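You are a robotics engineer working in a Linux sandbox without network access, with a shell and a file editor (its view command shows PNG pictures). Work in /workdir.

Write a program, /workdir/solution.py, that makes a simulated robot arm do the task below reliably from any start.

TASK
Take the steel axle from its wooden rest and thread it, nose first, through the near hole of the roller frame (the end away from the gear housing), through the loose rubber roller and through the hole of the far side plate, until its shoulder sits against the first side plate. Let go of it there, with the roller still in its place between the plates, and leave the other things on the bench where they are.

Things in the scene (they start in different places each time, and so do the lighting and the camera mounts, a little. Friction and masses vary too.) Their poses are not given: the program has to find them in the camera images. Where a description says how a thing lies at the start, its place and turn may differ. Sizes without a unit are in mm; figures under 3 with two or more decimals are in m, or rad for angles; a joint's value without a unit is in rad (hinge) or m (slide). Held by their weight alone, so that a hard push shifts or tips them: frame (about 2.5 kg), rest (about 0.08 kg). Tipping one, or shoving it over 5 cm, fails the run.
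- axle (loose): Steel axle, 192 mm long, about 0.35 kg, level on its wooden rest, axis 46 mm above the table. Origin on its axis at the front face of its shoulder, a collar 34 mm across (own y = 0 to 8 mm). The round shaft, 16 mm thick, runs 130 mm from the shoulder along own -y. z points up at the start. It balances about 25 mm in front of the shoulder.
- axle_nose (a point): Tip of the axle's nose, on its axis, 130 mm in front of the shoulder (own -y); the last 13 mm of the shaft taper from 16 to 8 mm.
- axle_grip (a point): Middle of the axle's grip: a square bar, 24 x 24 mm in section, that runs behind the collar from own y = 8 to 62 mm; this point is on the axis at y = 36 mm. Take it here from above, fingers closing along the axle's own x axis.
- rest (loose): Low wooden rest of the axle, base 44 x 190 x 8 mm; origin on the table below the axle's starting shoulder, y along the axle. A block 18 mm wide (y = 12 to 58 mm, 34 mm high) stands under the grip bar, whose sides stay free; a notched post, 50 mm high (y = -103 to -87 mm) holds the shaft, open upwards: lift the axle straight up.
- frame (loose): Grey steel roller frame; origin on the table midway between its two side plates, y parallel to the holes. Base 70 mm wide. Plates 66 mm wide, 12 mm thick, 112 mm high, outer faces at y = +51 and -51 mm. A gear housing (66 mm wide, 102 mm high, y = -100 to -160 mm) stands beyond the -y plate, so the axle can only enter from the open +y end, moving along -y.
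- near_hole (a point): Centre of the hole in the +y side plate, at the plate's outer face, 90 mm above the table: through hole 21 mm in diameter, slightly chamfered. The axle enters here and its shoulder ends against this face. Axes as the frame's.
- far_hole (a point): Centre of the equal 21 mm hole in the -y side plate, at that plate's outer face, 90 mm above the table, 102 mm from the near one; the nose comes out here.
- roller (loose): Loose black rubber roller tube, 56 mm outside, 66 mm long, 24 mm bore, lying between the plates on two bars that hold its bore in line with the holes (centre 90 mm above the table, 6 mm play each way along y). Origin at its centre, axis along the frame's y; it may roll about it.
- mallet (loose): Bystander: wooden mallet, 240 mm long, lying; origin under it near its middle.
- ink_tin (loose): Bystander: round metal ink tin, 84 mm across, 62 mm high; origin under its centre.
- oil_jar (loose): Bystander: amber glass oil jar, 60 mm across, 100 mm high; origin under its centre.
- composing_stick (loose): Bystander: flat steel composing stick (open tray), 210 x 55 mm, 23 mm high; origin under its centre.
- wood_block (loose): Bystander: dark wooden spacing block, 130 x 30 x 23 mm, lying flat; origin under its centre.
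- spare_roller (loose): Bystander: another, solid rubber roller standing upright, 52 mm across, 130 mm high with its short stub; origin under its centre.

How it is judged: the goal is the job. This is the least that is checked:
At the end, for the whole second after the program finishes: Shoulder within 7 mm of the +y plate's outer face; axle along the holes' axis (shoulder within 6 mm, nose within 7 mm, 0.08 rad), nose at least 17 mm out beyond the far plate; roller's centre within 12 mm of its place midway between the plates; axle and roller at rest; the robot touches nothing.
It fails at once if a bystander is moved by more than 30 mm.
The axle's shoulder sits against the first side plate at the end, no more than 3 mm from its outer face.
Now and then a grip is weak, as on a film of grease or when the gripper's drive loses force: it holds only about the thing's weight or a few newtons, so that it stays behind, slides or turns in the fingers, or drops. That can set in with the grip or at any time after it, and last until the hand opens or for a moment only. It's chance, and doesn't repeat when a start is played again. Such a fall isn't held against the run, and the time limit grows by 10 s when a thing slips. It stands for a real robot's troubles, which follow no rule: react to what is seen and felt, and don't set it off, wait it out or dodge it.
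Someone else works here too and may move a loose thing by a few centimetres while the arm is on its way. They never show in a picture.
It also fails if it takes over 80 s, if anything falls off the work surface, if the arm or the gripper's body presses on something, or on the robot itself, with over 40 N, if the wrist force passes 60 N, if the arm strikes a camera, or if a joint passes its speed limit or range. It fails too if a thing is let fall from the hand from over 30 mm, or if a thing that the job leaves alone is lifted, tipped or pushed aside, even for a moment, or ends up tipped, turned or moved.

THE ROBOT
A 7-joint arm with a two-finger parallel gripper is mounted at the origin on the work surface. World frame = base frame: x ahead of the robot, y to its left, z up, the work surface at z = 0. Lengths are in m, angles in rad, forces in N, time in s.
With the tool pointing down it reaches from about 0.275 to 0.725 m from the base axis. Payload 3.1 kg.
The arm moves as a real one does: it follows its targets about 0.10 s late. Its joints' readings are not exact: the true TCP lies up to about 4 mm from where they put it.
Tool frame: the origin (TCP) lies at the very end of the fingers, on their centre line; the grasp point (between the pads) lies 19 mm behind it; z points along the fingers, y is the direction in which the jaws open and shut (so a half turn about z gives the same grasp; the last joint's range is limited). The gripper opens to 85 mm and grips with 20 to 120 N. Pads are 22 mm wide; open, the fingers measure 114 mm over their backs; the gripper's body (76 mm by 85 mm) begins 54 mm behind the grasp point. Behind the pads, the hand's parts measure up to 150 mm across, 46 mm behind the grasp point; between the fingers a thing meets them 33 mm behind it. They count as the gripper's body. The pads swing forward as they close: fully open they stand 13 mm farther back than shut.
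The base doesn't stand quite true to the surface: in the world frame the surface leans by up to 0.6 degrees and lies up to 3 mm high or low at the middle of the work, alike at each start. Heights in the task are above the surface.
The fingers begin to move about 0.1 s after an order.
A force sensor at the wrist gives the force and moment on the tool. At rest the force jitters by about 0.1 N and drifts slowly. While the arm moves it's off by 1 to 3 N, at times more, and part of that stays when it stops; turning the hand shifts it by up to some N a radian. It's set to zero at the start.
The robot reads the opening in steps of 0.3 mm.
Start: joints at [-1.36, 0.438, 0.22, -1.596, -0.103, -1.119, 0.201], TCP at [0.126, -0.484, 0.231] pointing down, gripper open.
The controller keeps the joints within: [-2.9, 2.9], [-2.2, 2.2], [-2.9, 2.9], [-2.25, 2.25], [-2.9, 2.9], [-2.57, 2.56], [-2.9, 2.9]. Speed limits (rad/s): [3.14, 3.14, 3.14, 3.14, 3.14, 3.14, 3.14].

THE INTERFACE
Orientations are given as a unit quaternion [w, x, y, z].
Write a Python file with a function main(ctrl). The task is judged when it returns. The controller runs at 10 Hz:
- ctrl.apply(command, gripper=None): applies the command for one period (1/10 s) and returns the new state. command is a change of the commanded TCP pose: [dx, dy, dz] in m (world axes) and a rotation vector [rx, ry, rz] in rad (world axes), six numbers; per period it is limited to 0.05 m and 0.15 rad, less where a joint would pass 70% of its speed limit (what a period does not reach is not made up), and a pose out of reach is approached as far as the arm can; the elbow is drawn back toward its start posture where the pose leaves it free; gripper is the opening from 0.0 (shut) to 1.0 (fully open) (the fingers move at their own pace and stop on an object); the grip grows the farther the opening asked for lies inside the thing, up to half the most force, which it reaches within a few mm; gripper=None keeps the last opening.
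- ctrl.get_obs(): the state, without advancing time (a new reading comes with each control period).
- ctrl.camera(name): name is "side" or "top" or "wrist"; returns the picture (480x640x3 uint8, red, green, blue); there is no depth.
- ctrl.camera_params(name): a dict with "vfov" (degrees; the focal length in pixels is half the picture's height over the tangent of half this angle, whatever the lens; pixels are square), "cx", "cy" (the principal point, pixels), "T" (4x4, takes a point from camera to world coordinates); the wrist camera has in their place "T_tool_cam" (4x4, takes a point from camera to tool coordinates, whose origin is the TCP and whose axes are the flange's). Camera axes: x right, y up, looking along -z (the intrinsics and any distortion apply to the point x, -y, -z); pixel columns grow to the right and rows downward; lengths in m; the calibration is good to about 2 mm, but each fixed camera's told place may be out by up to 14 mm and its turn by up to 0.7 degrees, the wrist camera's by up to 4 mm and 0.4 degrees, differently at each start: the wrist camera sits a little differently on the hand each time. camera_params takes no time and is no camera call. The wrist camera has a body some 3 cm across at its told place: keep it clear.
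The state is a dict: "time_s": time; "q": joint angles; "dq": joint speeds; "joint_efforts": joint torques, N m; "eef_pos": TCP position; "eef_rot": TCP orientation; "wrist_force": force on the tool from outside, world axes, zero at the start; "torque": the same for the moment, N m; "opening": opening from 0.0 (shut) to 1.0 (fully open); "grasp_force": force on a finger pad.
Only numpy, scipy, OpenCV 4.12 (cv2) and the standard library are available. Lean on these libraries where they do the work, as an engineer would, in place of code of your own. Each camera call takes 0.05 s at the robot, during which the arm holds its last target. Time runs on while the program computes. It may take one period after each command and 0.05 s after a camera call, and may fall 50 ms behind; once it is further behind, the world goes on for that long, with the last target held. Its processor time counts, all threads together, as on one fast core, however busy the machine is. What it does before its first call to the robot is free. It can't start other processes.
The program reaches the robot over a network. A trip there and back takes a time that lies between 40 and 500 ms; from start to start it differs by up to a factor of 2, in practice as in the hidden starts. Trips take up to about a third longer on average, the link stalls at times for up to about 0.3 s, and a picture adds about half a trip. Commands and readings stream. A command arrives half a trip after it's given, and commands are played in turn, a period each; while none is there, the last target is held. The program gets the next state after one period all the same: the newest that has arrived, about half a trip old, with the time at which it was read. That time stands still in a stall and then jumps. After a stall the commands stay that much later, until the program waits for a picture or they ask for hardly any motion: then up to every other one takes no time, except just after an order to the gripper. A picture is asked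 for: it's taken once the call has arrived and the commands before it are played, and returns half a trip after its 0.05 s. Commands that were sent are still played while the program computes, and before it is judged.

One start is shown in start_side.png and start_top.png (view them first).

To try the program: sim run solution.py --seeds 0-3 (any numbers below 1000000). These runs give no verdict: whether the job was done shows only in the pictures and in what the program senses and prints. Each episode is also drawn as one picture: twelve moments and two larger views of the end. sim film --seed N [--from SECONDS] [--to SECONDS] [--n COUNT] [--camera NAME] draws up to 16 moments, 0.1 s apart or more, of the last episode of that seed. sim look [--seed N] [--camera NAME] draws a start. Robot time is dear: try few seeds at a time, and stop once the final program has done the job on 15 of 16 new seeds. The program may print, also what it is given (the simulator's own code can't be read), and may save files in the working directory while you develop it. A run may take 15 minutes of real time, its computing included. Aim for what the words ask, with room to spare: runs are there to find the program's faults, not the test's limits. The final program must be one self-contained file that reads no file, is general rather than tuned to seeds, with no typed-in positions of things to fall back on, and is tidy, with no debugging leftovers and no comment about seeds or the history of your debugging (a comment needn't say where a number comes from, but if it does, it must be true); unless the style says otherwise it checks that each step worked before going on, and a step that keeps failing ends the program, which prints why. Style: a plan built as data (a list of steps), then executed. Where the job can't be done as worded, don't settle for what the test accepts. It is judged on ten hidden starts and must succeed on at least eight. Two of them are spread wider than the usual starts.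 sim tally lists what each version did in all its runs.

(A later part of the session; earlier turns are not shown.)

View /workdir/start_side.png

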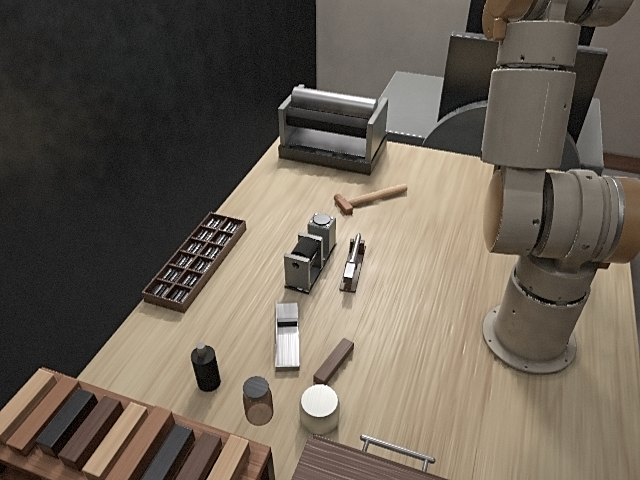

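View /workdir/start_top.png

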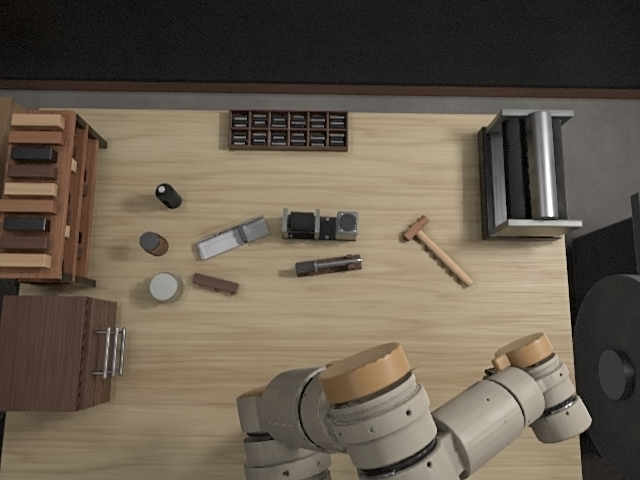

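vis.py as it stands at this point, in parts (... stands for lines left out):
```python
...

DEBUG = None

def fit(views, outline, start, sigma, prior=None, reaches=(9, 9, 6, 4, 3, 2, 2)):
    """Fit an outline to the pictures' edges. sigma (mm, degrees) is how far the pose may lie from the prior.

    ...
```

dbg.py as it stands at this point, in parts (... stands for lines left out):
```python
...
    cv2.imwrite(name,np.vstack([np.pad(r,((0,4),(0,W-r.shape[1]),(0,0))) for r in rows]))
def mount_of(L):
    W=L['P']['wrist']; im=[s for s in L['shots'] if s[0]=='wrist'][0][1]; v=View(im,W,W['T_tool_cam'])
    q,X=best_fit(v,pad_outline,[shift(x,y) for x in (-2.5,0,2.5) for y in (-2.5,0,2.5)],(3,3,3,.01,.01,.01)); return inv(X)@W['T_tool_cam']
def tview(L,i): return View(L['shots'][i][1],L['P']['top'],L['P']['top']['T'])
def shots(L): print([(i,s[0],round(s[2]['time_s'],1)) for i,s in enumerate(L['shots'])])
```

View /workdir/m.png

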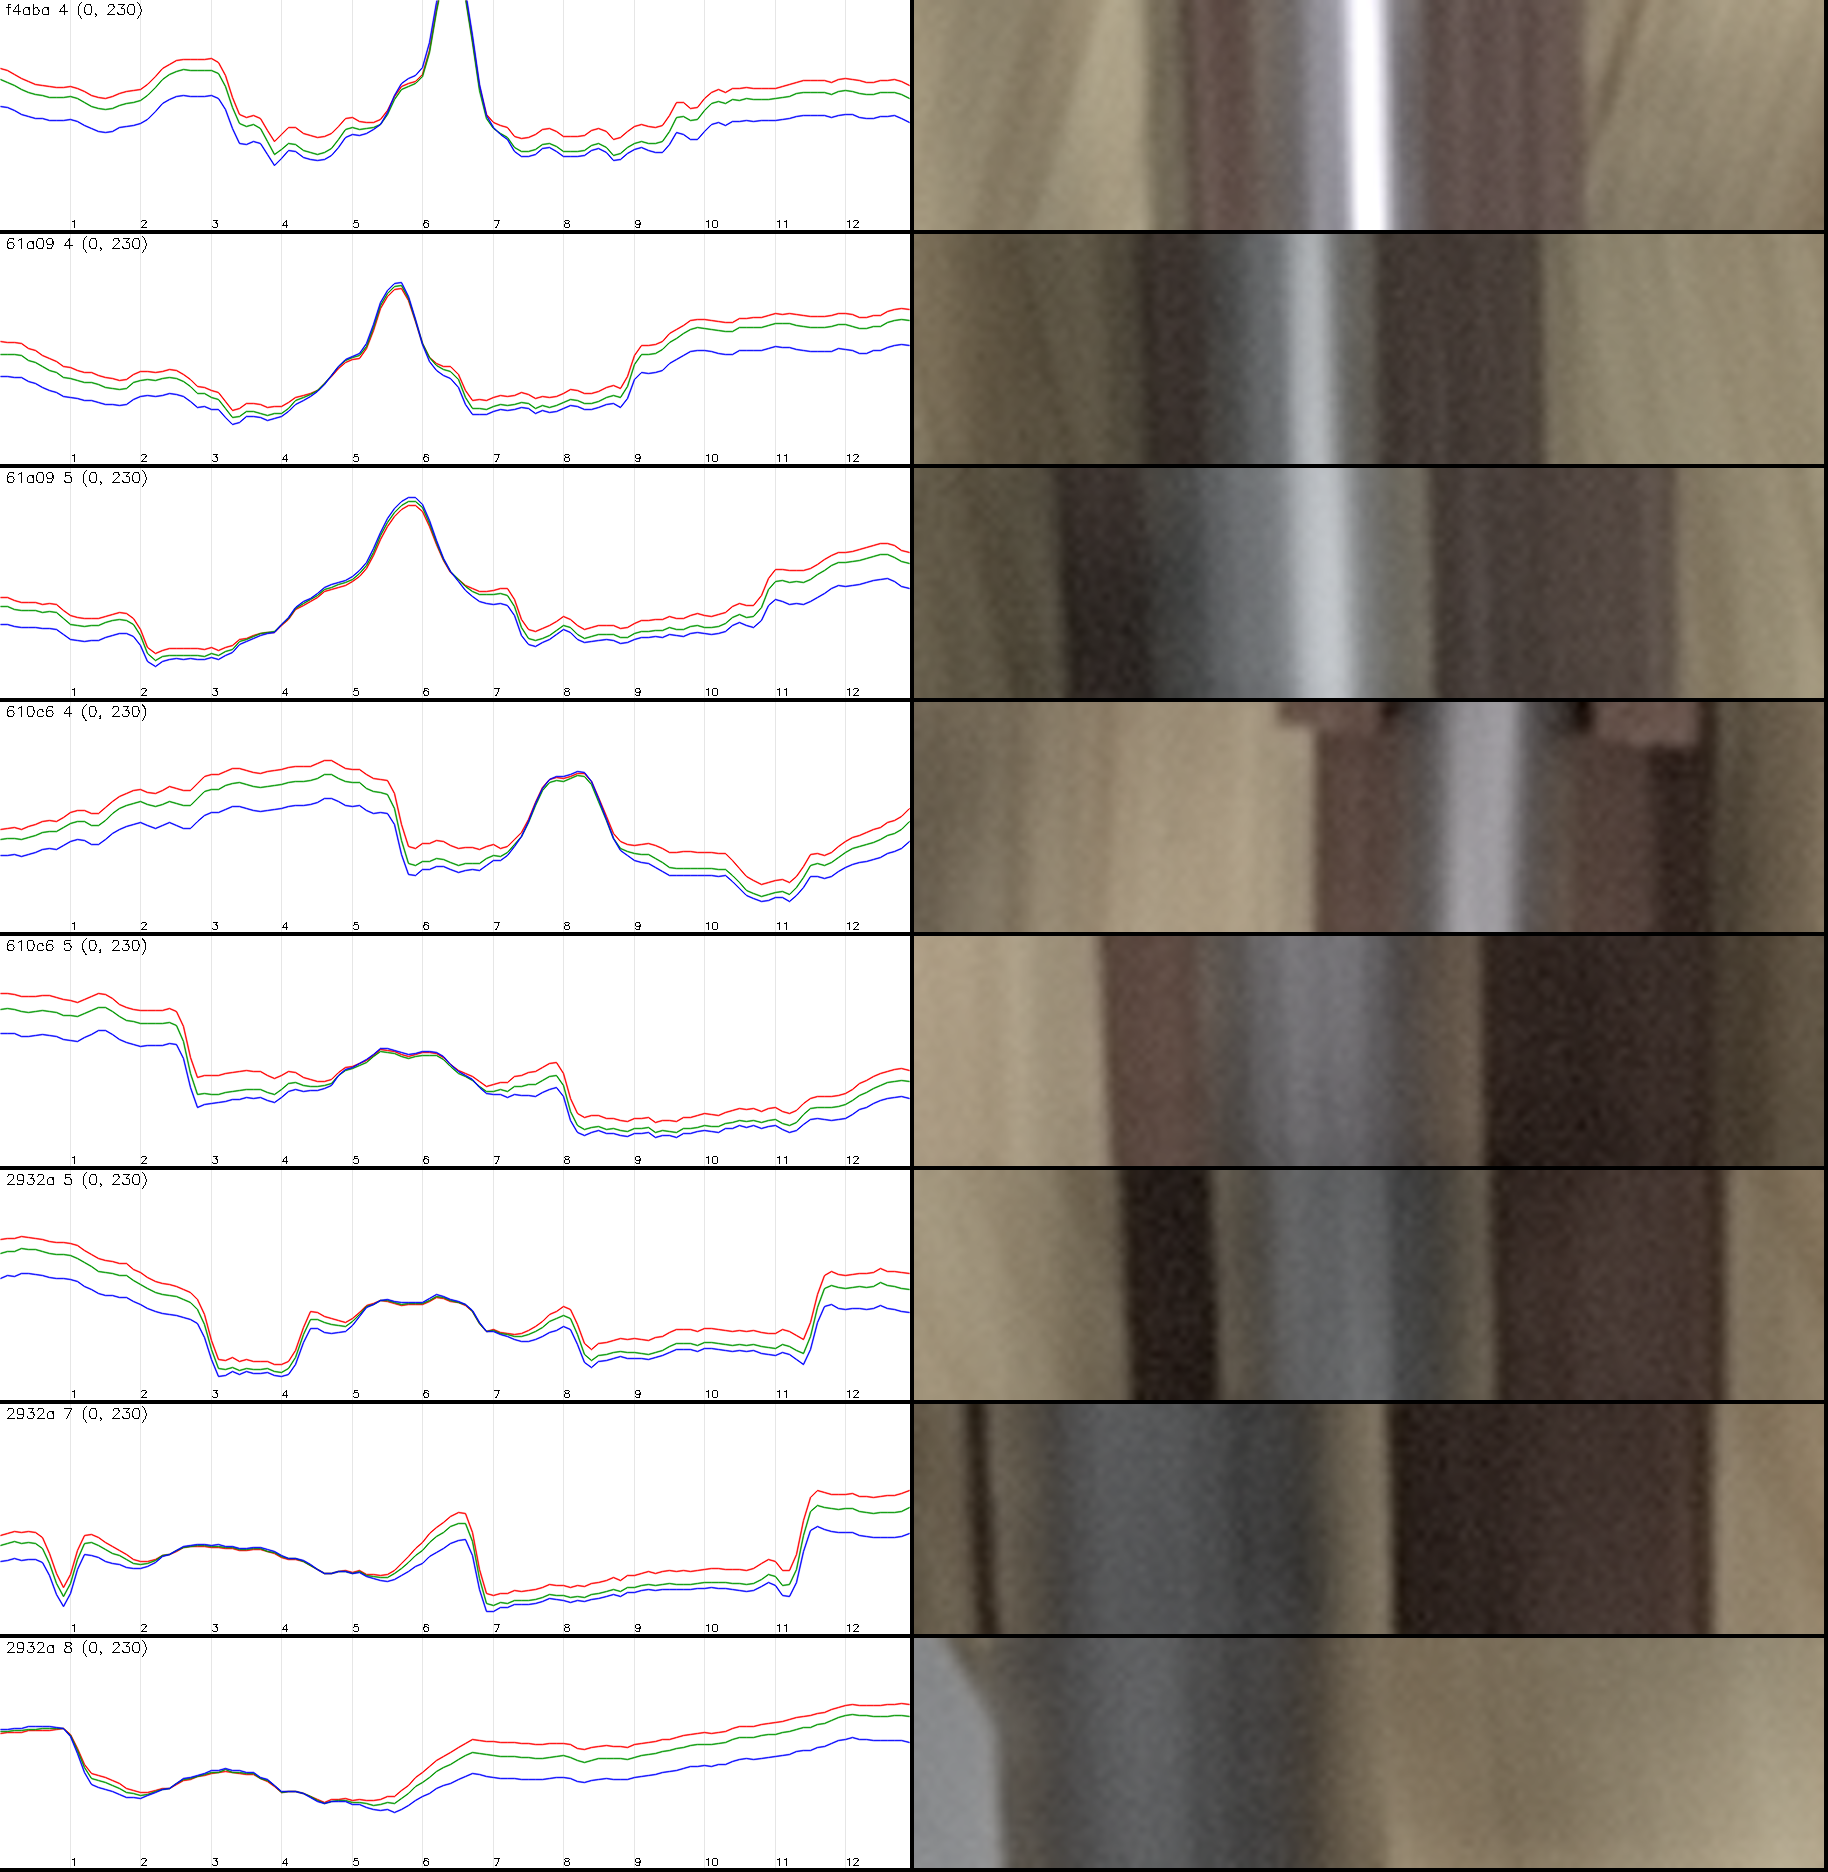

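```bash
cd /workdir; python3 - <<'E'
s=open('solution.py').read()
a=s.index('def round_outline('); b=s.index('def frame_outline(')
s=s[:a]+'''def collar_outline(eye):
    """The collar's rear rim, which stands out against the grip bar and the bench."""
    return [rim(eye, COLLAR_BACK - BEVEL, COLLAR_R, 30, 0.9)]


def axle_outline(eye):
    """Nose, collar and the top of the grip bar. The shaft mirrors its surroundings and shows no sure edge."""
    h = BAR_HALF
    return [rim(eye, NOSE, 4, 8), *flanks(eye, NOSE + 2, TAPER - 2, 4.6, 7.4, 1.2),
            rim(eye, SHOULDER + BEVEL, COLLAR_R, 16), *collar_outline(eye),
            *flanks(eye, SHOULDER + 2, COLLAR_BACK - 2, COLLAR_R, COLLAR_R, 0.8),
            line((2 - h, TAIL, h), (h - 2, TAIL, h), 1),
            *(line((x, COLLAR_BACK + 5, h), (x, TAIL - 3, h)) for x in (BEVEL - h, h - BEVEL))]


'''+s[b:]
s=s.replace("def rim(eye, y, r, count=16):","def rim(eye, y, r, count, spread=1.1):").replace("np.linspace(-1.1, 1.1, count)","np.linspace(-spread, spread, count)")
s=s.replace("def fit(view, outline","def fit(views, outline").replace("to the picture's edges;","to the pictures' edges;")
s=s.replace("error, weight, J = find_edges(view, outline, T, reach)","error, weight, J = map(np.concatenate, zip(*(find_edges(view, outline, T, reach) for view in views)))")
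s=s.replace("def best_fit(view, outline","def best_fit(views, outline").replace("fit(view, outline, start, sigma, **options)","fit(views, outline, start, sigma, **options)")
open('solution.py','w').write(s)
E
sed -i 's/best_fit(v,pad/best_fit([v],pad/' dbg.py
cat > t9.py <<'E'
from dbg import *
ims=[]
for n,ti,i1,i2,hand in (('f4aba',1,4,None,[]),('f4aba',1,8,None,[]),('61a09',1,4,5,[6,7,8,10]),('610c6',1,4,5,[6,7,8]),('2932a',1,4,5,[6,7,8,10]),('ee6f4',0,4,5,[7,8,9,11,13])):
    L=load(n); M=mount_of(L); v=wview(L,i1,M)
    s,A=search(tview(L,ti),AXLE_LOOK,.046,WORK_CENTRE,WORK_REACH,yaws_about(0,180,5),.004)
    s,R=search(v,AXLE_LOOK,.046,A[:3,3],(.08,.08),yaws_about(yaw_of(A),30,1.5),.0025); print(n,s,show(R))
    res=[fit([v],axle_outline,level(R,43)@shift(y=y),(3,10,3,.05,.1,1)) for y in (-10,-5,0,5)]
    print([round(q,2) for q,X in res]); q,X=max(res,key=lambda r:r[0]); print(q,show(X)); ims.append(draw(v,axle_outline,X,2))
    if i2:
        v=wview(L,i2,M); q,X=fit([v],axle_outline,X,(3,3,1,.05,.1,.3),reaches=(7,*FINE)); print(q,show(X)); ims.append(draw(v,axle_outline,X,2))
        v=wview(L,hand[0],M); h=offset(v.tool@inv(GRASP),X); H=inv(GRASP)@shift(0,h[1],h[2]); o=[]
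        for i in hand:
            v=wview(L,i,M); q,Y=fit([v],collar_outline,v.tool@H,(.01,3,.01,.01,.01,.01),reaches=(7,*FINE)); o.append((round(q,2),offset(v.tool@H,Y)[1].round(2).item()))
        print('   hand',o)
mosaic(ims,cols=10)
E
python3 t9.py
```

View /workdir/m.png

```text
f4aba 0.906167915889195 [563.  37.  46.   0.   0.  20.]
[0.46, 0.88, 0.88, 0.88]
0.8767123287671232 [564.32  36.74  40.51   0.     0.    19.84]
    0:-0.09 1:-0.22 2:0.04 3:0.16 4:-0.09 5:-0.41 6:0.16 7:0.01 8:0.04 9:0.20
f4aba 0.9079524448939732 [563.  37.  46.   0.   0.  20.]
[0.42, 0.88, 0.88, 0.88]
0.8835616438356164 [564.26  36.75  40.57  -0.     0.    19.84]
    0:-0.05 1:-0.27 2:0.06 3:0.20 4:-0.09 5:-0.40 6:0.24 7:0.01 8:0.06 9:-0.03
61a09 0.9068163463047573 [489.5  66.5  46.    0.    0.  -11.5]
[0.64, 0.99, 0.99, 0.51]
0.9931506849315068 [487.33  63.42  40.29   0.    -0.   -10.5 ]
    0:0.04 1:0.31 2:-0.10 3:0.11 4:-0.08 5:-0.08 6:-0.71 7:-0.02 8:-0.10 9:0.55
0.9590163934426229 [487.28  62.79  40.97   0.    -0.01 -10.47]
    3:-0.20 4:0.05 5:0.26 6:-0.20 7:0.03 8:-0.13 9:0.12
   hand [(0.97, 0.12), (0.93, 0.05), (0.93, 0.06), (0.93, 0.1)]
610c6 0.8107929910932269 [ 542.5 -181.5   46.     0.     0.     3.5]
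[0.67, 0.89, 0.9, 0.55]
0.8972602739726028 [ 543.67 -185.84   41.32   -0.01    0.      2.92]
    0:1.40 1:-0.09 2:-0.00 3:0.02 4:-0.24 5:-0.18 6:-0.75 7:0.28 8:-0.13 9:0.21
1.0 [ 543.19 -185.4    40.47   -0.01   -0.01    2.89]
    3:-0.24 4:-0.08 5:0.22 6:-0.86 7:0.25 8:-0.23 9:0.27
   hand [(1.0, -0.41), (1.0, -0.45), (0.97, -0.56)]
2932a 0.8488979339599609 [643.5 -24.5  46.    0.    0.  -23.5]
[0.55, 0.97, 0.97, 0.96]
0.9657534246575342 [642.23 -25.1   42.22   0.     0.   -23.08]
    0:-0.39 1:-0.18 2:0.26 3:0.22 4:-0.05 5:-0.41 6:-0.50 7:-0.03 8:-0.17 9:0.20
0.9836065573770492 [642.21 -25.52  41.61  -0.     0.   -23.09]
    3:0.14 4:-0.14 5:0.27 6:-0.82 7:0.28 8:-0.17 9:0.18
   hand [(0.97, 0.19), (0.97, 0.14), (0.9, 0.06), (0.97, 0.08)]
ee6f4 0.784602437700544 [640.5  93.   46.    0.    0.    0. ]
[0.56, 0.52, 0.92, 0.92]
0.9246575342465754 [639.69  93.58  40.84   0.     0.     1.25]
    0:-0.04 1:-0.12 2:0.68 3:0.30 4:-0.15 5:-0.42 6:-0.15 7:-0.09 8:0.47 9:0.05
0.9754098360655737 [638.71  92.91  41.05   0.     0.     1.21]
    3:0.25 4:-0.06 5:-0.01 6:-0.22 7:0.26 8:-0.15 9:0.16
   hand [(0.9, -0.52), (0.97, -0.63), (0.93, -0.62), (0.97, -0.66), (0.93, -0.63)]
```

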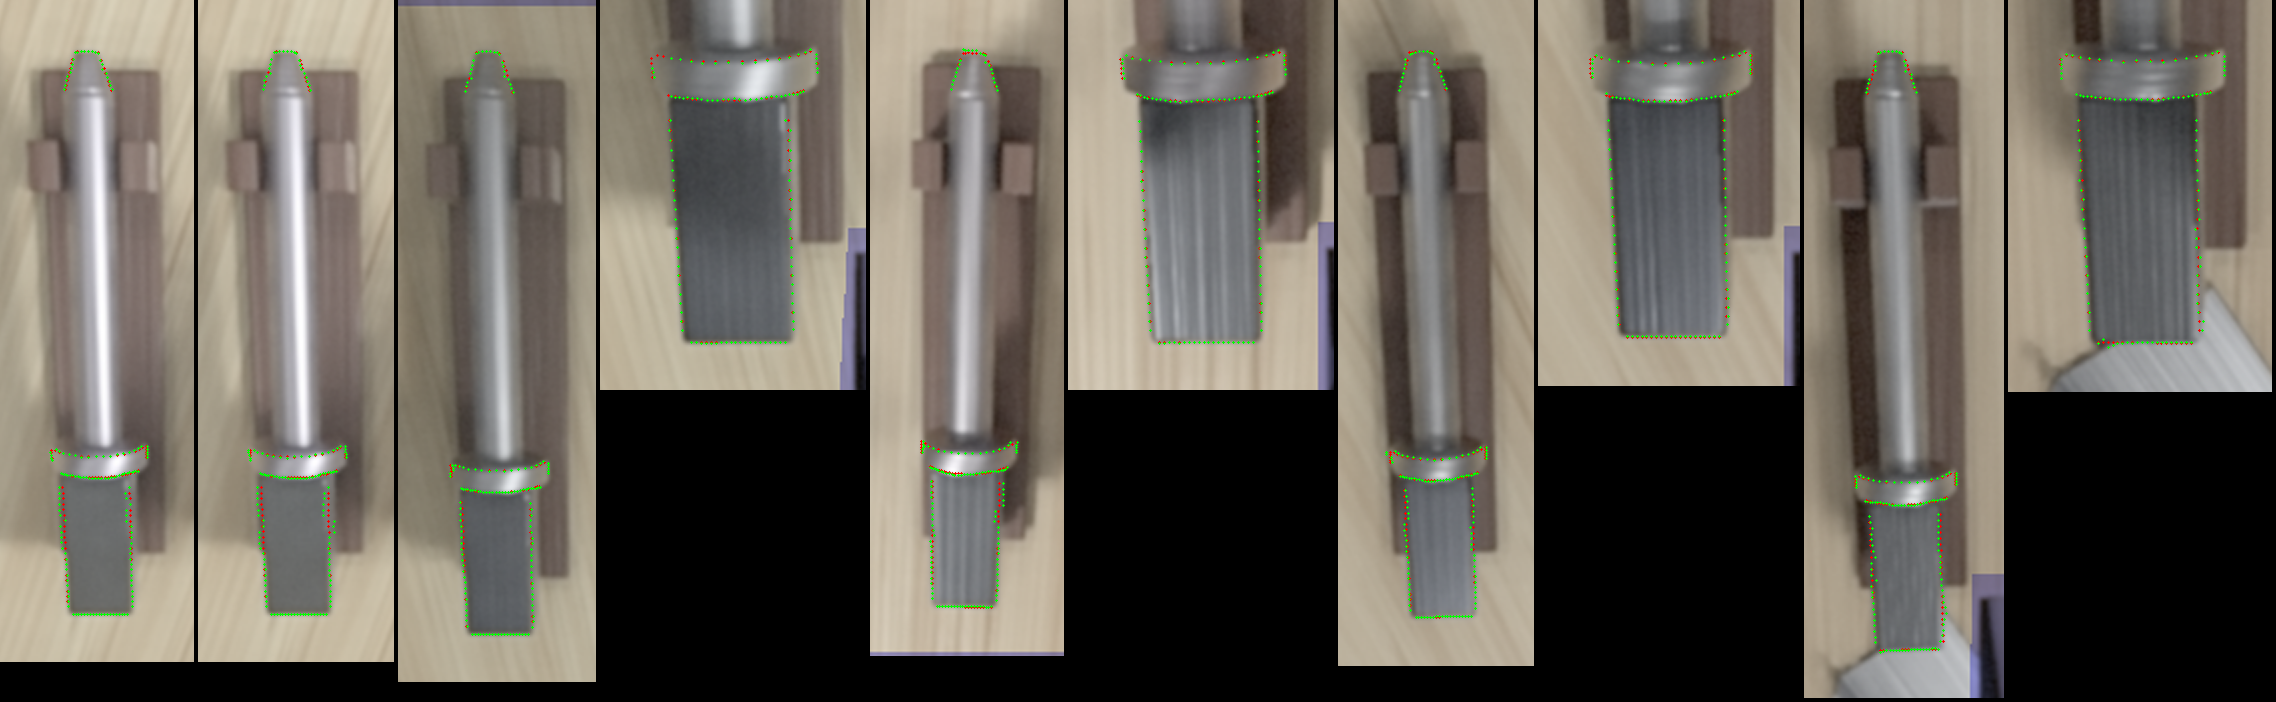

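```bash
cd /workdir; python3 - <<'E'
s=open('solution.py').read()
s=s.replace('''def frame_outline(eye):''','''def roller_outline(eye):
    return flanks(eye, -24, 24, ROLLER_R, ROLLER_R, 4)


def frame_outline(eye):''').replace("return pieces + flanks(eye, -24, 24, ROLLER_R, ROLLER_R, 4)","return pieces + roller_outline(eye)")
s=s.replace('''def box(xs''','''def pitched(T, angle):
    """T with its nose turned down by an angle."""
    return T @ pose(rotvec=(angle, 0, 0))


def upright(T):
    """T without its roll about its own y axis."""
    return pitched(level(T, height_of(T)), np.arcsin(T[2, 1]))


def box(xs''').replace('''def level(T''','''def height_of(T):
    return T[2, 3] / MM


def level(T''')
a=s.index('# ----------------------------------------------------------------------- job')
s=s[:a]+'''# ----------------------------------------------------------------------- job
class Failed(Exception):
    """A step did not do what it should."""


class Lost(Failed):
    """A thing is not where it was looked for."""


class Slipped(Failed):
    """The axle has moved in the fingers, or left them."""


def require(condition, why, kind=Failed):
    if not condition:
        raise kind(why)


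GOOD_FIT = 0.68
FINE = (5, 4, 3, 2, 2)
FIXED = 0.02
OPEN_GAP = 48
# On the bench the axle rests on its collar and on the end of its shaft; in the holes, on their floor.
LYING_PITCH = np.arctan2(COLLAR_R - SHAFT_R, SHOULDER - TAPER)
LYING_HEIGHT = COLLAR_R - SHOULDER * np.sin(LYING_PITCH)
HOLE_PLAY = 2.5
BALANCE_DEPTH = 105  # from this depth on, the holes alone keep it level


class Job:
    """What is known of the scene, the steps of the plan, and their remedies."""

    def __init__(self, ctrl):
        self.robot = Robot(ctrl)
        self.home = self.robot.aim
        self.bench = None
        self.frame = None
        self.axle = None  # where the axle lies, or lay when it was grasped
        self.disturbed = False  # whether it may lie elsewhere than on its rest
        self.held = None  # its pose in the tool's axes while it is in the hand
        self.frame_from_top = self.axle_from_top = None  # the two as the top camera saw them
        self.top_error = np.zeros(2)  # how far that camera misplaced the axle
        self.empty_load = self.full_load = self.free_force = None  # wrist readings to compare with

    def say(self, text):
        print(f"{self.robot.state['time_s']:5.1f} s  {text}")

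    # ---- what is known
    def holding(self):
        return self.held is not None

    def axle_now(self):
        return self.robot.aim @ self.held if self.holding() else self.axle

    def depth(self, axle):
        """How far (mm) the nose is past the near plate's outer face."""
        return PLATE_FACE - offset(self.frame, axle @ shift(y=NOSE))[1]

    def threaded(self):
        """Whether the shaft passes through the near hole."""
        axle = self.axle_now()
        x, _, z = offset(self.frame, axle @ shift(y=NOSE + self.depth(axle)))[:3]
        return 0 < self.depth(axle) < FULL_DEPTH + 15 and np.hypot(x, z) < 10

    def aloft(self):
        """Whether the axle is in the holes or already higher than they are."""
        return self.threaded() or height_of(self.axle_now()) > height_of(self.frame) + 20

    def in_line(self, depth):
        """The axle's pose on the holes' axis, with its nose at a depth."""
        return self.frame @ shift(y=PLATE_FACE - NOSE - depth)

    def bench_height(self):
        return height_of(self.frame) - HOLE_HEIGHT

    # ---- feeling
    def load(self):
        """The force along the fingers and the moment that tips the nose down."""
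        R = self.robot.tool[:3, :3]
        return np.array([R[:, 2] @ self.robot.force, -R[:, 1] @ self.robot.state["torque"]])

    def contact(self, limit):
        """A test for a force that differs from the present one by more than a limit."""
        start = self.robot.force
        return lambda: np.linalg.norm(self.robot.force - start) > limit

    def weight_lost(self):
        """A test, to be called every period, for the axle's weight no longer hanging on the fingers."""
        recent = []

        def test():
            recent.append(self.full_load - self.load())
            force, moment = np.median(recent[-3:], axis=0)
            return self.robot.gap < BAR_HALF or (len(recent) >= 3 and force > 0.5 and moment > 0.11)
        return test

    # ---- looking
    def travel(self, target):
        """Take the hand to a pose, climbing first to where it clears everything."""
        robot, target = self.robot, target.copy()
        target[:2, 3] *= min(1, ARM_REACH / np.hypot(*target[:2, 3]))
        climb = SAFE_HEIGHT - height_of(robot.aim)
        if climb > 10:
            robot.move(shift(z=climb) @ robot.aim, 200)
        robot.move(target, 200 if self.holding() else 400)
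        robot.settle()

    def look_from(self, thing, y, height, aside=0):
        """A wrist picture, with the camera over a thing's centre line and the fingertips at y."""
        self.travel(level(thing, height) @ shift(self.robot.mount[1, 3] / MM + aside, y) @ HAND_DOWN)
        view = self.robot.wrist_view()
        if self.holding():
            view.hide(self.robot.tool @ self.held, AXLE_SOLIDS)
        return view

    @staticmethod
    def find_frame(view, near):
        return search(view, FRAME_LOOK, (HOLE_HEIGHT + PLATE_TOP) * MM, near[:3, 3], (0.07, 0.07),
                      yaws_about(yaw_of(near), 24, 1.5), 0.0025)

    def collar_shift(self, view, seat, starts):
        """How far (mm) the collar is seen behind its seat, or None. A drooping nose shows as a shift forward."""
        quality, axle = best_fit([view], collar_outline, [seat @ shift(y=y) for y in starts],
                                 (FIXED, 5, FIXED, FIXED, FIXED, FIXED), reaches=(7, *FINE))
        return offset(seat, axle)[1] if quality > GOOD_FIT else None

    def check_seat(self, view=None, supported=False):
        """See that the axle has not moved in the fingers. In the holes it may sag a little, or be pushed back."""
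        robot = self.robot
        require(robot.gap > BAR_HALF, "the axle has left the fingers", Slipped)
        view = view or robot.wrist_view()
        seat = robot.tool @ self.held
        moved = self.collar_shift(view, seat, [0])
        if supported and moved is None:
            moved = self.collar_shift(view, seat, range(3, 19, 3))
        require(moved is not None, "the axle has turned or slid in the fingers", Slipped)
        require(moved > -2.5 if supported else abs(moved) < 0.7, f"the collar has moved {moved:.1f} mm", Slipped)
        self.full_load = self.load()

    def move_axle(self, target, speed):
        """Carry the axle to a pose, stopping to look whenever its weight seems to be gone."""
        while not self.robot.move(target @ inv(self.held), speed, stop=self.weight_lost()):
            self.robot.wait(4)
            self.check_seat()

    # ---- steps
    def calibrate(self):
        """Correct the wrist camera's told place by where it sees the open pads."""
        robot = self.robot
        view = View(robot.picture("wrist"), robot.params["wrist"], robot.mount)
        starts = [shift(x, y) for x, y in product((-2.5, 0, 2.5), repeat=2)]
        quality, error = best_fit([view], pad_outline, starts, (3, 3, 3, FIXED, FIXED, FIXED))
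        require(quality > GOOD_FIT and np.linalg.norm(error[:3, 3]) < 10 * MM, "the pads are not seen")
        robot.mount = inv(error) @ robot.mount

    def survey(self):
        """Find the frame, the axle and the free room with the top camera."""
        view = self.robot.top_view()
        yaws = yaws_about(0, 180, 5)
        score, frame = search(view, FRAME_LOOK, (HOLE_HEIGHT + PLATE_TOP) * MM, WORK_CENTRE, WORK_REACH, yaws, 0.005)
        require(score > 0.45, "the frame is not seen from above")
        _, self.frame_from_top = self.find_frame(view, frame)
        self.frame = level(self.frame_from_top, HOLE_HEIGHT)
        if not self.holding():
            score, self.axle = search(view, AXLE_LOOK, REST_HEIGHT * MM, WORK_CENTRE, WORK_REACH, yaws, 0.004)
            require(score > 0.3, "the axle is not seen from above")
            self.axle_from_top = self.axle
        self.bench = Bench(view, self.frame, self.axle)

    def measure_frame(self):
        """Fit the plates' tops and the roller in a far and a near picture."""
        sigma = (10, 10, 5, FIXED, FIXED, 5)
        view = self.look_from(self.frame, *((20, SAFE_HEIGHT + 15) if self.holding() else (-15, 230)))
        _, rough = self.find_frame(view, self.frame)
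        starts = [level(rough, HOLE_HEIGHT) @ shift(x, y) for x, y in product((-2, 2), (-5, 0, 5))]
        quality, frame = best_fit([view], frame_outline, starts, sigma)
        require(quality > GOOD_FIT, "the frame's outline is not found", Lost)
        quality, self.frame = fit([self.look_from(frame, 40, SAFE_HEIGHT)], frame_outline, frame, sigma)
        require(quality > GOOD_FIT and np.abs(offset(frame, self.frame)).max() < 4, "two views of the frame disagree")

    def find_axle_in_frame(self):
        """The axle's pose if it hangs in the near hole, else None."""
        views = [self.look_from(self.frame, 120, 190, aside) for aside in (-40, 40)]
        for view in views:
            view.hide(self.frame, FRAME_SOLIDS)
        floor = self.frame @ shift(y=PLATE_FACE, z=-HOLE_PLAY)
        starts = [pitched(floor, -np.radians(sag)) @ shift(y=-NOSE - depth) for depth in range(FULL_DEPTH, 20, -5)
                  for sag in ((0,) if depth > BALANCE_DEPTH else (2, 7, 12, 17))]
        _, axle = best_fit(views, axle_outline, starts, (3, 5, 3, FIXED, 10, 2), reaches=(9, 5, 2))
        quality, axle = fit(views, axle_outline, axle, (3, 5, 5, FIXED, 10, 2))
        # The grip bar is now known, and the shaft runs from it to the hole's floor.
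        x, y, z = offset(floor, axle)[:3]
        sag = 0 if FULL_DEPTH - SHOULDER - y > BALANCE_DEPTH + 5 else np.arctan2(z, y)
        axle = floor @ pose(np.array([x, y, y * np.tan(sag)]) * MM, (sag, 0, np.clip(-x / y, -0.03, 0.03)))
        return axle if quality > GOOD_FIT else None

    def find_axle_on_bench(self):
        """The axle's pose on its rest or, once it has been handled, wherever it lies."""
        views = [self.look_from(self.axle, -60, 230 if self.disturbed else 200)]
        bench, fits = self.bench_height(), []
        lies = [(REST_HEIGHT, 0, [0])] + self.disturbed * [(LYING_HEIGHT, LYING_PITCH, np.radians([-30, 0, 30]))]
        for height, pitch, rolls in lies:
            _, rough = search(views[0], AXLE_LOOK, (bench + height + 3) * MM, self.axle[:3, 3], (0.08, 0.08),
                              yaws_about(yaw_of(self.axle), 60 if self.disturbed else 30, 1.5), 0.0025)
            starts = [pitched(level(rough, bench + height), pitch) @ pose((0, y * MM, 0), (0, roll, 0))
                      for y in (-10, -5, 0, 5) for roll in rolls]
            fits.append(best_fit(views, axle_outline, starts, (3, 10, 3, FIXED, 15 if pitch else FIXED, 1)))
        quality, axle = max(fits, key=lambda found: found[0])
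        usual_height = min(abs(height_of(axle) - bench - height) for height, _, _ in lies) < 3
        if self.disturbed and 0.45 < quality and not (quality > 0.75 and usual_height):
            # It may lean on something: a second picture, from the side, gives its pitch.
            views.append(self.look_from(axle, -60, 230, aside=-90))
            starts = [pitched(axle @ shift(z=z), np.radians(pitch)) for z in (-8, 0, 8) for pitch in range(-15, 16, 5)]
            quality, axle = best_fit(views, axle_outline, starts, (5, 10, 10, 5, 15, 3))
        require(quality > GOOD_FIT, "the axle's outline is not found", Lost)
        return axle

    def measure_axle(self):
        """Find the axle, then bring the open fingers over its grip bar and look again."""
        robot = self.robot
        axle = self.find_axle_in_frame() if self.threaded() else None
        if axle is None:
            axle = self.find_axle_on_bench()
        self.axle = upright(axle)
        require(self.threaded() or room_to_frame(self.frame, axle[:2, 3]) > 35, "the axle lies too near the frame")
        over = shift(z=48) @ self.axle @ GRASP
        if self.disturbed:
            robot.move(shift(z=SAFE_HEIGHT - height_of(over)) @ over, gap=OPEN_GAP)
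        robot.move(over, gap=OPEN_GAP)
        robot.settle()
        view = robot.wrist_view()
        view.hide(self.frame, FRAME_SOLIDS)
        quality, near = fit([view], axle_outline, axle, (3, 3, 1, FIXED, 10 if self.disturbed else FIXED, 0.3))
        require(quality > GOOD_FIT and np.abs(offset(axle, near)[:3]).max() < 5, "two views of the axle disagree")
        self.axle = upright(near)
        if not self.disturbed:
            self.top_error = self.axle_from_top[:2, 3] - self.axle[:2, 3]

    def grasp(self):
        robot, target = self.robot, self.axle @ GRASP
        touch = self.contact(6)
        if not (robot.move(target, 45, stop=touch) and robot.settle(stop=touch)):
            touched = robot.tool
            robot.move(touched @ shift(z=-4))
            require(offset(target, touched)[2] > -4, "the fingers meet something above the axle")
            robot.settle()
        self.empty_load = self.load()
        robot.wait(8, gap=0)
        view = robot.wrist_view()
        require(2 * BAR_HALF - 3 < robot.gap < 2 * COLLAR_R + 2, "the fingers did not close on the grip bar")
        # The pads centre the axle and set its heading; its height and pitch stay as they were.
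        _, y, z, pitch, _, _ = offset(robot.tool @ inv(GRASP), self.axle)
        held = pitched(inv(GRASP) @ shift(y=y, z=z), np.radians(pitch))
        moved = self.collar_shift(view, robot.tool @ held, [0])
        require(moved is not None, "the collar is not where it should be in front of the fingers")
        self.held = held @ shift(y=moved)
        self.full_load = self.load()

    def lift(self):
        """Raise the axle a little, see that it comes along, then bring it to the height of the holes."""
        self.robot.move(shift(z=12) @ self.robot.aim, 50)
        self.robot.wait(4)
        self.check_seat()
        require(self.full_load[0] - self.empty_load[0] > 1.5, "the axle's weight is not felt", Slipped)
        self.move_axle(level(self.axle_now(), height_of(self.frame)), 120)

    def carry(self):
        """Bring the nose before the near hole: low, where a slip does least harm, unless there is no room."""
        start, end = self.axle_now(), self.in_line(-STAND_OFF)
        via = None if self.aloft() else low_route(self.bench, self.frame, start, end)
        if via is None:
            route = [level(T, SAFE_HEIGHT + GRIP_DEPTH) for T in (start, end)]
        else:
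            route = [pose((*via[:2], end[2, 3]), (0, 0, via[2]))]
        for target in (*route, end):
            self.move_axle(target, 180)
        self.robot.settle()
        self.check_seat()

    def confirm_frame(self):
        """See with the top camera that nobody has moved the frame since it was measured."""
        before = self.frame_from_top
        score, now = self.find_frame(self.robot.top_view(), before)
        measured = pose((*self.top_error, 0)) @ self.frame
        unmoved = any(np.hypot(*offset(T, now)[:2]) < 8 and abs(offset(T, now)[5]) < 5 for T in (before, measured))
        if score > 0.5 and not unmoved:
            self.frame, self.frame_from_top = now @ inv(before) @ self.frame, now
            raise Failed("the frame has been moved")

    def push(self, stages, limit):
        """Push the axle along the holes' axis through (depth, speed) stages, yielding to side forces.

        Returns False if the force against it passes the limit."""
        robot, lost = self.robot, self.weight_lost()
        depth = self.depth(self.axle_now())
        for end, speed in stages:
            while depth < end:
                depth = min(depth + speed * PERIOD, end)
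                robot.send(self.in_line(depth) @ inv(self.held))
                side, against, up = self.frame[:3, :3].T @ (robot.force - self.free_force)
                if against > limit or np.hypot(side, up) > 12:
                    return False
                if lost() and (depth < 45 or robot.gap < BAR_HALF):
                    self.check_seat(supported=True)
                    lost = self.weight_lost()
                # The holes may take the axle's weight, so a small upward force is no error of aim.
                excess = np.array([side - np.clip(side, -1.5, 1.5), up - np.clip(up, -1.5, 3.5)])
                give = np.clip(0.1 * excess, -0.3, 0.3)
                self.frame = self.frame @ shift(x=give[0], z=give[1])
        return True

    def enter(self):
        """Put the nose through the near hole and on through the roller."""
        robot = self.robot
        robot.move(self.in_line(max(self.depth(self.axle_now()), -3)) @ inv(self.held), 40)
        robot.wait(4 if self.threaded() else 1)
        self.free_force = robot.force
        require(self.push([(16, 12)], 4), "the nose meets the plate")
        require(self.push([(34, 18), (84, 30)], 6), "the axle jams in the roller")

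    def realign(self):
        """With the near plate now in the picture, correct the line before the nose reaches the far hole."""
        self.robot.wait(3)
        view = self.robot.wrist_view()
        self.check_seat(view, supported=True)
        quality, frame = fit([view], frame_outline, self.frame, (3, 3, 3, FIXED, FIXED, 0.2), reaches=(16, 9, *FINE))
        require(quality > 0.5, "the near plate is not where it should be")
        self.frame = frame

    def seat(self):
        """Go on through the far hole until the shoulder meets the plate."""
        require(self.push([(106, 14), (FULL_DEPTH - 4, 22)], 6), "the axle jams at the far hole")
        self.push([(FULL_DEPTH + 8, 5)], 3)

    def release(self):
        self.open_hand()
        self.robot.settle()
        require(self.robot.gap > OPEN_GAP - 5, "the fingers did not open")

    def inspect(self):
        """See from above that the shoulder sits against the plate and the roller is in its place."""
        view = self.look_from(self.frame, 40, 170)
        quality, frame = fit([view], frame_outline, self.frame, (5, 5, 3, FIXED, FIXED, 2))
        require(quality > GOOD_FIT, "the frame is not seen as it should be")
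        self.frame = frame
        quality, _ = fit([view], roller_outline, frame, (1, FIXED, 1, FIXED, FIXED, 1), reaches=FINE)
        require(quality > 0.3, "the roller is not seen between the plates")
        view.hide(frame, FRAME_SOLIDS)
        starts = [self.in_line(FULL_DEPTH - gap) @ pose((0, 0, -HOLE_PLAY * MM), (0, roll, 0))
                  for gap in range(0, 25, 4) for roll in np.radians([-30, 0, 30])]
        quality, axle = best_fit([view], axle_outline, starts, (2, 5, FIXED, FIXED, 15, 1), reaches=(7, *FINE))
        require(quality > 0.6, "the axle is not seen in the frame")
        gap = FULL_DEPTH - self.depth(axle)
        require(gap < 1.8, f"the shoulder stands {gap:.1f} mm from the plate")
        self.say(f"the shoulder is {gap:.1f} mm from the plate")

    # ---- remedies
    def open_hand(self):
        self.axle, self.held, self.disturbed = self.axle_now(), None, True
        self.robot.wait(6, gap=OPEN_GAP)

    def lay_down(self):
        """Lower a slipped axle onto a free piece of the bench, letting it pivot on its nose."""
        robot, axle, length = self.robot, self.axle_now(), -NOSE
        bench, top = self.bench_height(), height_of(axle)
        dragging = self.load()[1] - self.empty_load[1] < 0.12

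        def span(height):
            return np.sqrt(max(length ** 2 - (height - bench - 4) ** 2, 50 ** 2)) if dragging else length

        x, y, yaw = free_spot(self.bench, self.frame, axle, span(top), dragging)
        for share, speed in ((0, 120), (0.5, 80), (0.85, 60), (1, 25)):
            height = top + share * (bench + LYING_HEIGHT - top)
            target = pose((x, y, height * MM), (0, 0, yaw)) @ shift(y=span(height) - length)
            if not robot.move(pitched(target, share * LYING_PITCH) @ inv(self.held), speed, stop=self.contact(12)):
                robot.move(robot.tool)
                break

    def set_down(self):
        """Get a slipped axle out of the hand without letting it fall, so that it can be grasped anew."""
        robot = self.robot
        if robot.gap > BAR_HALF:
            if np.hypot(*offset(self.axle, self.axle_now())[:2]) < 25:
                robot.move(self.axle @ inv(self.held), 50, stop=self.contact(12))
            else:
                self.lay_down()
            robot.wait(3)
        self.open_hand()

    def withdraw(self):
        """Draw the axle back out of the frame."""
        self.robot.move(self.in_line(-STAND_OFF) @ inv(self.held), 70)
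        self.robot.wait(4)
        self.check_seat()

    def stand_back(self):
        """Take the arm out of the top camera's way."""
        self.travel(self.home)


# ---------------------------------------------------------------------- plan
# A step is left out if its `unless` holds. If it fails, `then` gives the remedy and the step to go on from.
Step = namedtuple("Step", "name action unless then")
PLAN = [
    Step("calibrate", Job.calibrate, None, (None, "calibrate")),
    Step("survey", Job.survey, None, (Job.stand_back, "survey")),
    Step("measure frame", Job.measure_frame, None, (None, "measure frame")),
    Step("measure axle", Job.measure_axle, Job.holding, (None, "measure axle")),
    Step("grasp", Job.grasp, Job.holding, (Job.open_hand, "measure axle")),
    Step("lift", Job.lift, Job.aloft, (Job.set_down, "measure axle")),
    Step("carry", Job.carry, Job.threaded, (Job.set_down, "measure axle")),
    Step("confirm frame", Job.confirm_frame, Job.threaded, (None, "measure frame")),
    Step("enter", Job.enter, None, (Job.withdraw, "measure frame")),
    Step("realign", Job.realign, None, (Job.withdraw, "measure frame")),
    Step("seat", Job.seat, None, (Job.withdraw, "measure frame")),
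    Step("release", Job.release, None, (None, "release")),
    Step("inspect", Job.inspect, None, (None, "measure axle")),
]
# These failures have the same remedy in whichever step they arise.
REMEDIES = {Slipped: (Job.set_down, "measure axle"), Lost: (Job.stand_back, "survey")}
MAX_FAILURES = 3


def execute(job, plan):
    names, failures, at = [step.name for step in plan], Counter(), 0
    remedy = None
    while at < len(plan):
        step = plan[at]
        try:
            if remedy:
                remedy(job)
            if not (step.unless and step.unless(job)):
                step.action(job)
                job.say(f"{step.name}: done")
            remedy, at = None, at + 1
        except Failed as failure:
            job.say(f"{step.name}: {failure}")
            failures[step.name] += 1
            if failures[step.name] >= MAX_FAILURES:
                job.say(f"giving up, because '{step.name}' keeps failing")
                return
            remedy, resume = REMEDIES.get(type(failure), step.then)
            at = names.index(resume)


def main(ctrl):
    execute(Job(ctrl), PLAN)
'''
open('solution.py','w').write(s)
E
cat > trace.py.txt <<'E'

_fit,_best,_depth=fit,best_fit,[0]
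def fit(views,outline,start,sigma,*a,**k):
    q,T=_fit(views,outline,start,sigma,*a,**k)
    if not _depth[0]: print('        fit',outline.__name__,'%.2f'%q,offset(np.eye(4),T),'d',offset(start,T))
    return q,T
def best_fit(views,outline,starts,sigma,**k):
    _depth[0]=1; q,T=_best(views,outline,starts,sigma,**k); _depth[0]=0
    print('        best',outline.__name__,'%.2f'%q,offset(np.eye(4),T),'d',offset(starts[0],T)); return q,T
_search=search
def search(v,look,*a):
    s,T=_search(v,look,*a); print('        search',len(look),'%.2f'%s,offset(np.eye(4),T)); return s,T
E
cat solution.py trace.py.txt rec.py > dev.py; sim run dev.py --seeds 4-7
```

```text
seed 4: ran (33.42 s, 0.73 s of it while the program computed)
  peaks (forces smoothed over 0.04 s; joint_speed as a share of its limit): {'wrist_N': 8.56, 'joint_speed': 0.42}
  printed:
    d/r_f4aba.pkl
            best pad_outline 0.96 [ 1.84 -0.14  2.63  0.   -0.   -0.  ] d [ 4.34  2.36  2.63  0.   -0.   -0.  ]
      0.2 s  calibrate: done
            search 11 0.81 [440. -35. 112.   0.   0. -10.]
            search 11 0.84 [437.5 -35.  112.    0.    0.  -10. ]
            search 9 0.83 [548.  32.  46.   0.   0.  20.]
            search 5 0.80 [606. 180.  20.   0.   0.  30.]
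      0.6 s  survey: done
            search 11 0.87 [457.5 -35.  112.    0.    0.  -10. ]
            best frame_outline 0.94 [457.55 -32.93  86.68   0.     0.    -9.28] d [ 1.69  7.04 -3.32  0.    0.    0.72]
            fit frame_outline 0.71 [458.19 -32.87  85.61   0.     0.    -9.11] d [ 0.62  0.17 -1.07  0.    0.    0.17]
      6.7 s  measure frame: done
            search 9 0.91 [563.    37.    44.61   0.     0.    20.  ]
            best axle_outline 0.97 [564.02  36.63  40.34  -0.     0.    19.85] d [ 0.83  9.3  -1.28 -0.    0.   -0.15]
            fit axle_outline 0.98 [563.42  36.5   40.05   0.     0.    19.87] d [-0.61  0.09 -0.29  0.    0.    0.02]
     10.8 s  measure axle: done
            best collar_outline 0.90 [564.12  35.93  40.05   0.01  -0.04  19.89] d [ 0.   -0.77  0.    0.   -0.    0.  ]
     14.1 s  grasp: done
            best collar_outline 0.93 [564.13  35.67  51.8    0.01  -0.02  19.87] d [ 0.   -0.07  0.    0.   -0.    0.  ]
     15.7 s  lift: done
            best collar_outline 0.93 [494.68 197.75  85.62   0.08  -0.03  -9.05] d [ 0.   -0.17  0.   -0.   -0.    0.  ]
     18.7 s  carry: done
            search 11 0.85 [440.  -35.  112.    0.    0.  -11.5]
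     19.0 s  confirm frame: done
     23.9 s  enter: done
            best collar_outline 0.97 [479.61  98.59  85.75   0.07  -0.05  -9.11] d [ 0.   -0.16  0.   -0.    0.    0.  ]
            fit frame_outline 1.00 [457.93 -32.71  85.39   0.     0.    -9.12] d [-0.29  0.11 -0.23 -0.   -0.   -0.01]
     24.5 s  realign: done
     28.5 s  seat: done
     29.6 s  release: done
            fit frame_outline 0.88 [457.8  -33.47  85.65   0.     0.    -8.88] d [-0.01 -0.77  0.26  0.    0.    0.24]
            fit roller_outline 0.79 [457.98 -33.5   84.41   0.     0.    -8.8 ] d [ 0.18 -0.   -1.24  0.   -0.    0.08]
            best axle_outline 1.00 [471.59  52.93  83.13   0.3    3.87  -9.05] d [ 0.24  0.5  -0.16 -0.04 33.87 -0.17]
     31.9 s  the shoulder is 0.5 mm from the plate
     31.9 s  inspect: done
seed 5: ran (34.46 s, 0.75 s of it while the program computed)
  peaks (forces smoothed over 0.04 s; joint_speed as a share of its limit): {'wrist_N': 8.05, 'joint_speed': 0.36}
  printed:
    d/r_1f075.pkl
            best pad_outline 0.97 [ 4.32  0.7   1.37 -0.   -0.    0.  ] d [ 6.82  3.2   1.37 -0.   -0.    0.  ]
      0.2 s  calibrate: done
            search 11 0.81 [610.  -5. 112.   0.   0.  -5.]
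            search 11 0.84 [610.   -7.5 112.    0.    0.   -6.5]
            search 9 0.77 [500. -28.  46.   0.   0. -25.]
            search 5 0.85 [570. 210.  20.   0.   0.  35.]
      0.6 s  survey: done
            search 11 0.93 [622.5  -2.5 112.    0.    0.   -5. ]
            best frame_outline 0.85 [623.76  -1.71  87.21   0.     0.    -4.86] d [ 3.18  5.89 -2.79  0.    0.    0.14]
            fit frame_outline 0.82 [624.05  -1.15  86.7    0.     0.    -4.84] d [ 0.25  0.59 -0.51  0.   -0.    0.02]
      6.6 s  measure frame: done
            search 9 0.88 [505.  -15.5  45.7   0.    0.  -22. ]
            best axle_outline 0.93 [504.82 -17.92  40.97  -0.     0.   -22.12] d [ 0.74  7.69 -1.73 -0.    0.   -0.12]
            fit axle_outline 0.95 [503.56 -18.76  40.09  -0.     0.   -22.19] d [-0.85 -1.25 -0.88 -0.    0.   -0.07]
     10.5 s  measure axle: done
            best collar_outline 0.93 [503.3  -18.24  40.09   0.01   0.04 -22.18] d [ 0.    0.38  0.   -0.    0.    0.  ]
     13.8 s  grasp: done
            best collar_outline 0.93 [503.28 -17.65  52.05  -0.01   0.04 -22.08] d [ 0.   -0.11  0.   -0.    0.    0.  ]
     15.5 s  lift: done
            best collar_outline 0.90 [642.99 230.54  85.4    0.05   0.12  -4.79] d [ 0.   -0.16  0.   -0.   -0.    0.  ]
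     19.6 s  carry: done
            search 11 0.81 [610.   -7.5 112.    0.    0.   -6.5]
     19.9 s  confirm frame: done
     24.9 s  enter: done
            best collar_outline 0.93 [635.54 131.28  87.04   0.06  -0.02  -4.85] d [ 0.   -0.15  0.   -0.    0.    0.  ]
            fit frame_outline 0.87 [623.13  -1.11  86.72   0.     0.    -4.84] d [-0.92 -0.04  0.02  0.   -0.   -0.  ]
     25.5 s  realign: done
     29.5 s  seat: done
     30.6 s  release: done
            fit frame_outline 0.76 [623.75  -1.64  86.29   0.     0.    -4.74] d [ 0.66 -0.48 -0.43  0.   -0.    0.1 ]
            fit roller_outline 1.00 [623.85  -1.65  84.75   0.     0.    -4.86] d [ 0.1  -0.   -1.54  0.   -0.   -0.11]
            best axle_outline 1.00 [630.46  85.79  83.78  -0.02  -0.55  -4.42] d [-0.47  0.69  0.26  0.08 29.45  0.32]
     32.9 s  the shoulder is 0.7 mm from the plate
     32.9 s  inspect: done
seed 6: ran (38.01 s, 0.99 s of it while the program computed)
  peaks (forces smoothed over 0.04 s; joint_speed as a share of its limit): {'wrist_N': 7.84, 'joint_speed': 0.38}
  printed:
    d/r_31e9d.pkl
            best pad_outline 1.00 [ 1.07  1.06 -3.21  0.    0.   -0.  ] d [ 3.57  3.56 -3.21  0.    0.   -0.  ]
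      0.3 s  calibrate: done
            search 11 0.75 [ 450. -140.  112.    0.    0.    0.]
            search 11 0.77 [ 452.5 -140.   112.     0.     0.    -3. ]
            search 9 0.72 [596.  16.  46.   0.   0.   0.]
            search 5 0.87 [612. 198.  20.   0.   0.  35.]
      0.9 s  survey: done
            search 11 0.87 [ 462.5 -132.5  112.     0.     0.    -3. ]
            best frame_outline 0.85 [ 462.37 -132.81   87.64    0.      0.     -2.76] d [ 1.89  4.68 -2.36  0.    0.    0.24]
            fit frame_outline 0.65 [ 463.58 -131.74   85.87    0.      0.     -2.49] d [ 1.16  1.13 -1.76  0.    0.    0.27]
      6.5 s  measure frame: two views of the frame disagree
            search 11 0.82 [ 463.58 -134.24  112.      0.      0.     -2.49]
            best frame_outline 0.83 [ 462.7  -132.67   86.64    0.     -0.     -2.71] d [ 1.05  6.53 -3.36  0.    0.   -0.22]
            fit frame_outline 0.72 [ 462.45 -132.43   86.01    0.      0.     -2.37] d [-0.25  0.23 -0.63  0.    0.    0.34]
     10.4 s  measure frame: done
            search 9 0.94 [603.5   31.    45.01   0.     0.    -1.5 ]
            best axle_outline 0.97 [604.7   28.67  41.61  -0.    -0.    -1.16] d [ 1.26  7.7  -0.4  -0.   -0.    0.34]
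            fit axle_outline 0.94 [603.52  28.26  41.25  -0.    -0.    -1.18] d [-1.17 -0.43 -0.36 -0.   -0.   -0.02]
     14.5 s  measure axle: done
            best collar_outline 0.90 [602.99  28.24  41.25  -0.     0.05  -1.17] d [ 0.   -0.04  0.    0.   -0.    0.  ]
     18.0 s  grasp: done
            best collar_outline 0.90 [603.23  28.86  53.    -0.01   0.04  -1.08] d [-0.   -0.09  0.    0.    0.    0.  ]
     19.9 s  lift: done
            best collar_outline 0.90 [471.81  99.32  86.65   0.02  -0.05  -2.35] d [ 0.   -0.08  0.   -0.    0.    0.  ]
     22.5 s  carry: done
            search 11 0.75 [ 452.5 -140.   112.     0.     0.    -3. ]
     23.0 s  confirm frame: done
     28.0 s  enter: done
            best collar_outline 0.93 [467.59  -0.04  85.83  -0.     0.03  -2.4 ] d [ 0.   -0.08  0.   -0.    0.    0.  ]
            fit frame_outline 0.97 [ 462.16 -131.96   86.13    0.     -0.     -2.52] d [-0.31  0.46  0.12 -0.   -0.   -0.16]
     28.8 s  realign: done
     32.9 s  seat: done
     34.0 s  release: done
            fit frame_outline 0.71 [ 462.8  -134.13   86.37    0.     -0.     -2.52] d [ 0.73 -2.14  0.24  0.    0.    0.  ]
            fit roller_outline 0.58 [ 462.68 -134.12   84.96    0.     -0.     -2.43] d [-0.12 -0.   -1.41  0.    0.    0.09]
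            best axle_outline 0.99 [465.83 -47.02  83.84  -0.09  -2.38  -2.37] d [-0.71  0.15  0.38 -0.   27.62  0.16]
     36.3 s  the shoulder is 0.2 mm from the plate
     36.3 s  inspect: done
seed 7: ran (35.13 s, 0.81 s of it while the program computed)
  peaks (forces smoothed over 0.04 s; joint_speed as a share of its limit): {'wrist_N': 7.92, 'joint_speed': 0.35}
  printed:
    d/r_4c0ea.pkl
            best pad_outline 0.99 [ 1.   -1.34 -1.26  0.    0.   -0.  ] d [ 3.5   1.16 -1.26  0.    0.   -0.  ]
      0.3 s  calibrate: done
            search 11 0.74 [650. -45. 112.   0.   0.  -5.]
            search 11 0.76 [652.5 -45.  112.    0.    0.   -6.5]
            search 9 0.79 [520.  48.  46.   0.   0.  -5.]
            search 5 0.84 [570. 174.  20.   0.   0.  10.]
      0.8 s  survey: done
            search 11 0.87 [662.5 -42.5 112.    0.    0.   -6.5]
            best frame_outline 0.85 [662.44 -41.47  88.04   0.     0.    -5.76] d [ 1.83  6.01 -1.96  0.    0.    0.74]
            fit frame_outline 0.71 [663.35 -41.46  85.88   0.     0.    -5.67] d [ 0.9   0.1  -2.16  0.   -0.    0.09]
      6.9 s  measure frame: done
            search 9 0.92 [520.    58.    44.88   0.     0.    -3.5 ]
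            best axle_outline 0.99 [518.75  55.3   40.82  -0.     0.    -3.81] d [-1.08  7.23 -1.05 -0.    0.   -0.31]
            fit axle_outline 0.98 [518.51  55.    40.58   0.     0.    -3.84] d [-0.22 -0.31 -0.24  0.    0.   -0.03]
     10.9 s  measure axle: done
            best collar_outline 0.83 [518.45  54.17  40.58  -0.    -0.02  -3.82] d [ 0.   -0.83  0.    0.   -0.    0.  ]
     14.5 s  grasp: done
            best collar_outline 0.87 [518.31  54.2   52.36  -0.01   0.01  -3.79] d [ 0.   -0.12  0.    0.   -0.    0.  ]
     16.3 s  lift: done
            best collar_outline 0.80 [685.82 189.13  84.06  -0.01   0.12  -5.6 ] d [ 0.   -0.33  0.   -0.    0.    0.  ]
     19.6 s  carry: done
            search 11 0.75 [655.  -45.  112.    0.    0.   -6.5]
     20.1 s  confirm frame: done
     25.2 s  enter: done
            best collar_outline 0.83 [676.64  90.03  86.19   0.01  -0.02  -5.69] d [ 0.   -0.27  0.   -0.    0.    0.  ]
            fit frame_outline 0.97 [663.36 -40.88  86.28   0.     0.    -5.72] d [-0.05  0.58  0.4  -0.   -0.   -0.05]
     25.9 s  realign: done
     30.0 s  seat: done
     31.1 s  release: done
            fit frame_outline 0.69 [663.21 -42.21  85.47   0.     0.    -5.82] d [-0.02 -1.34 -0.81  0.    0.   -0.1 ]
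            fit roller_outline 1.00 [662.94 -42.19  83.95   0.     0.    -5.8 ] d [-0.27 -0.   -1.52  0.   -0.    0.02]
            best axle_outline 0.97 [671.72  45.27  82.74  -1.64 -29.96  -5.23] d [-0.47  0.9   0.   -0.   -0.    0.47]
     33.5 s  the shoulder is 0.9 mm from the plate
     33.5 s  inspect: done
seed 4 drawn, picture: /workdir/pics/film_13_4.png
seed 5 drawn, picture: /workdir/pics/film_13_5.png
seed 6 drawn, picture: /workdir/pics/film_13_6.png
seed 7 drawn, picture: /workdir/pics/film_13_7.png
4 run
```

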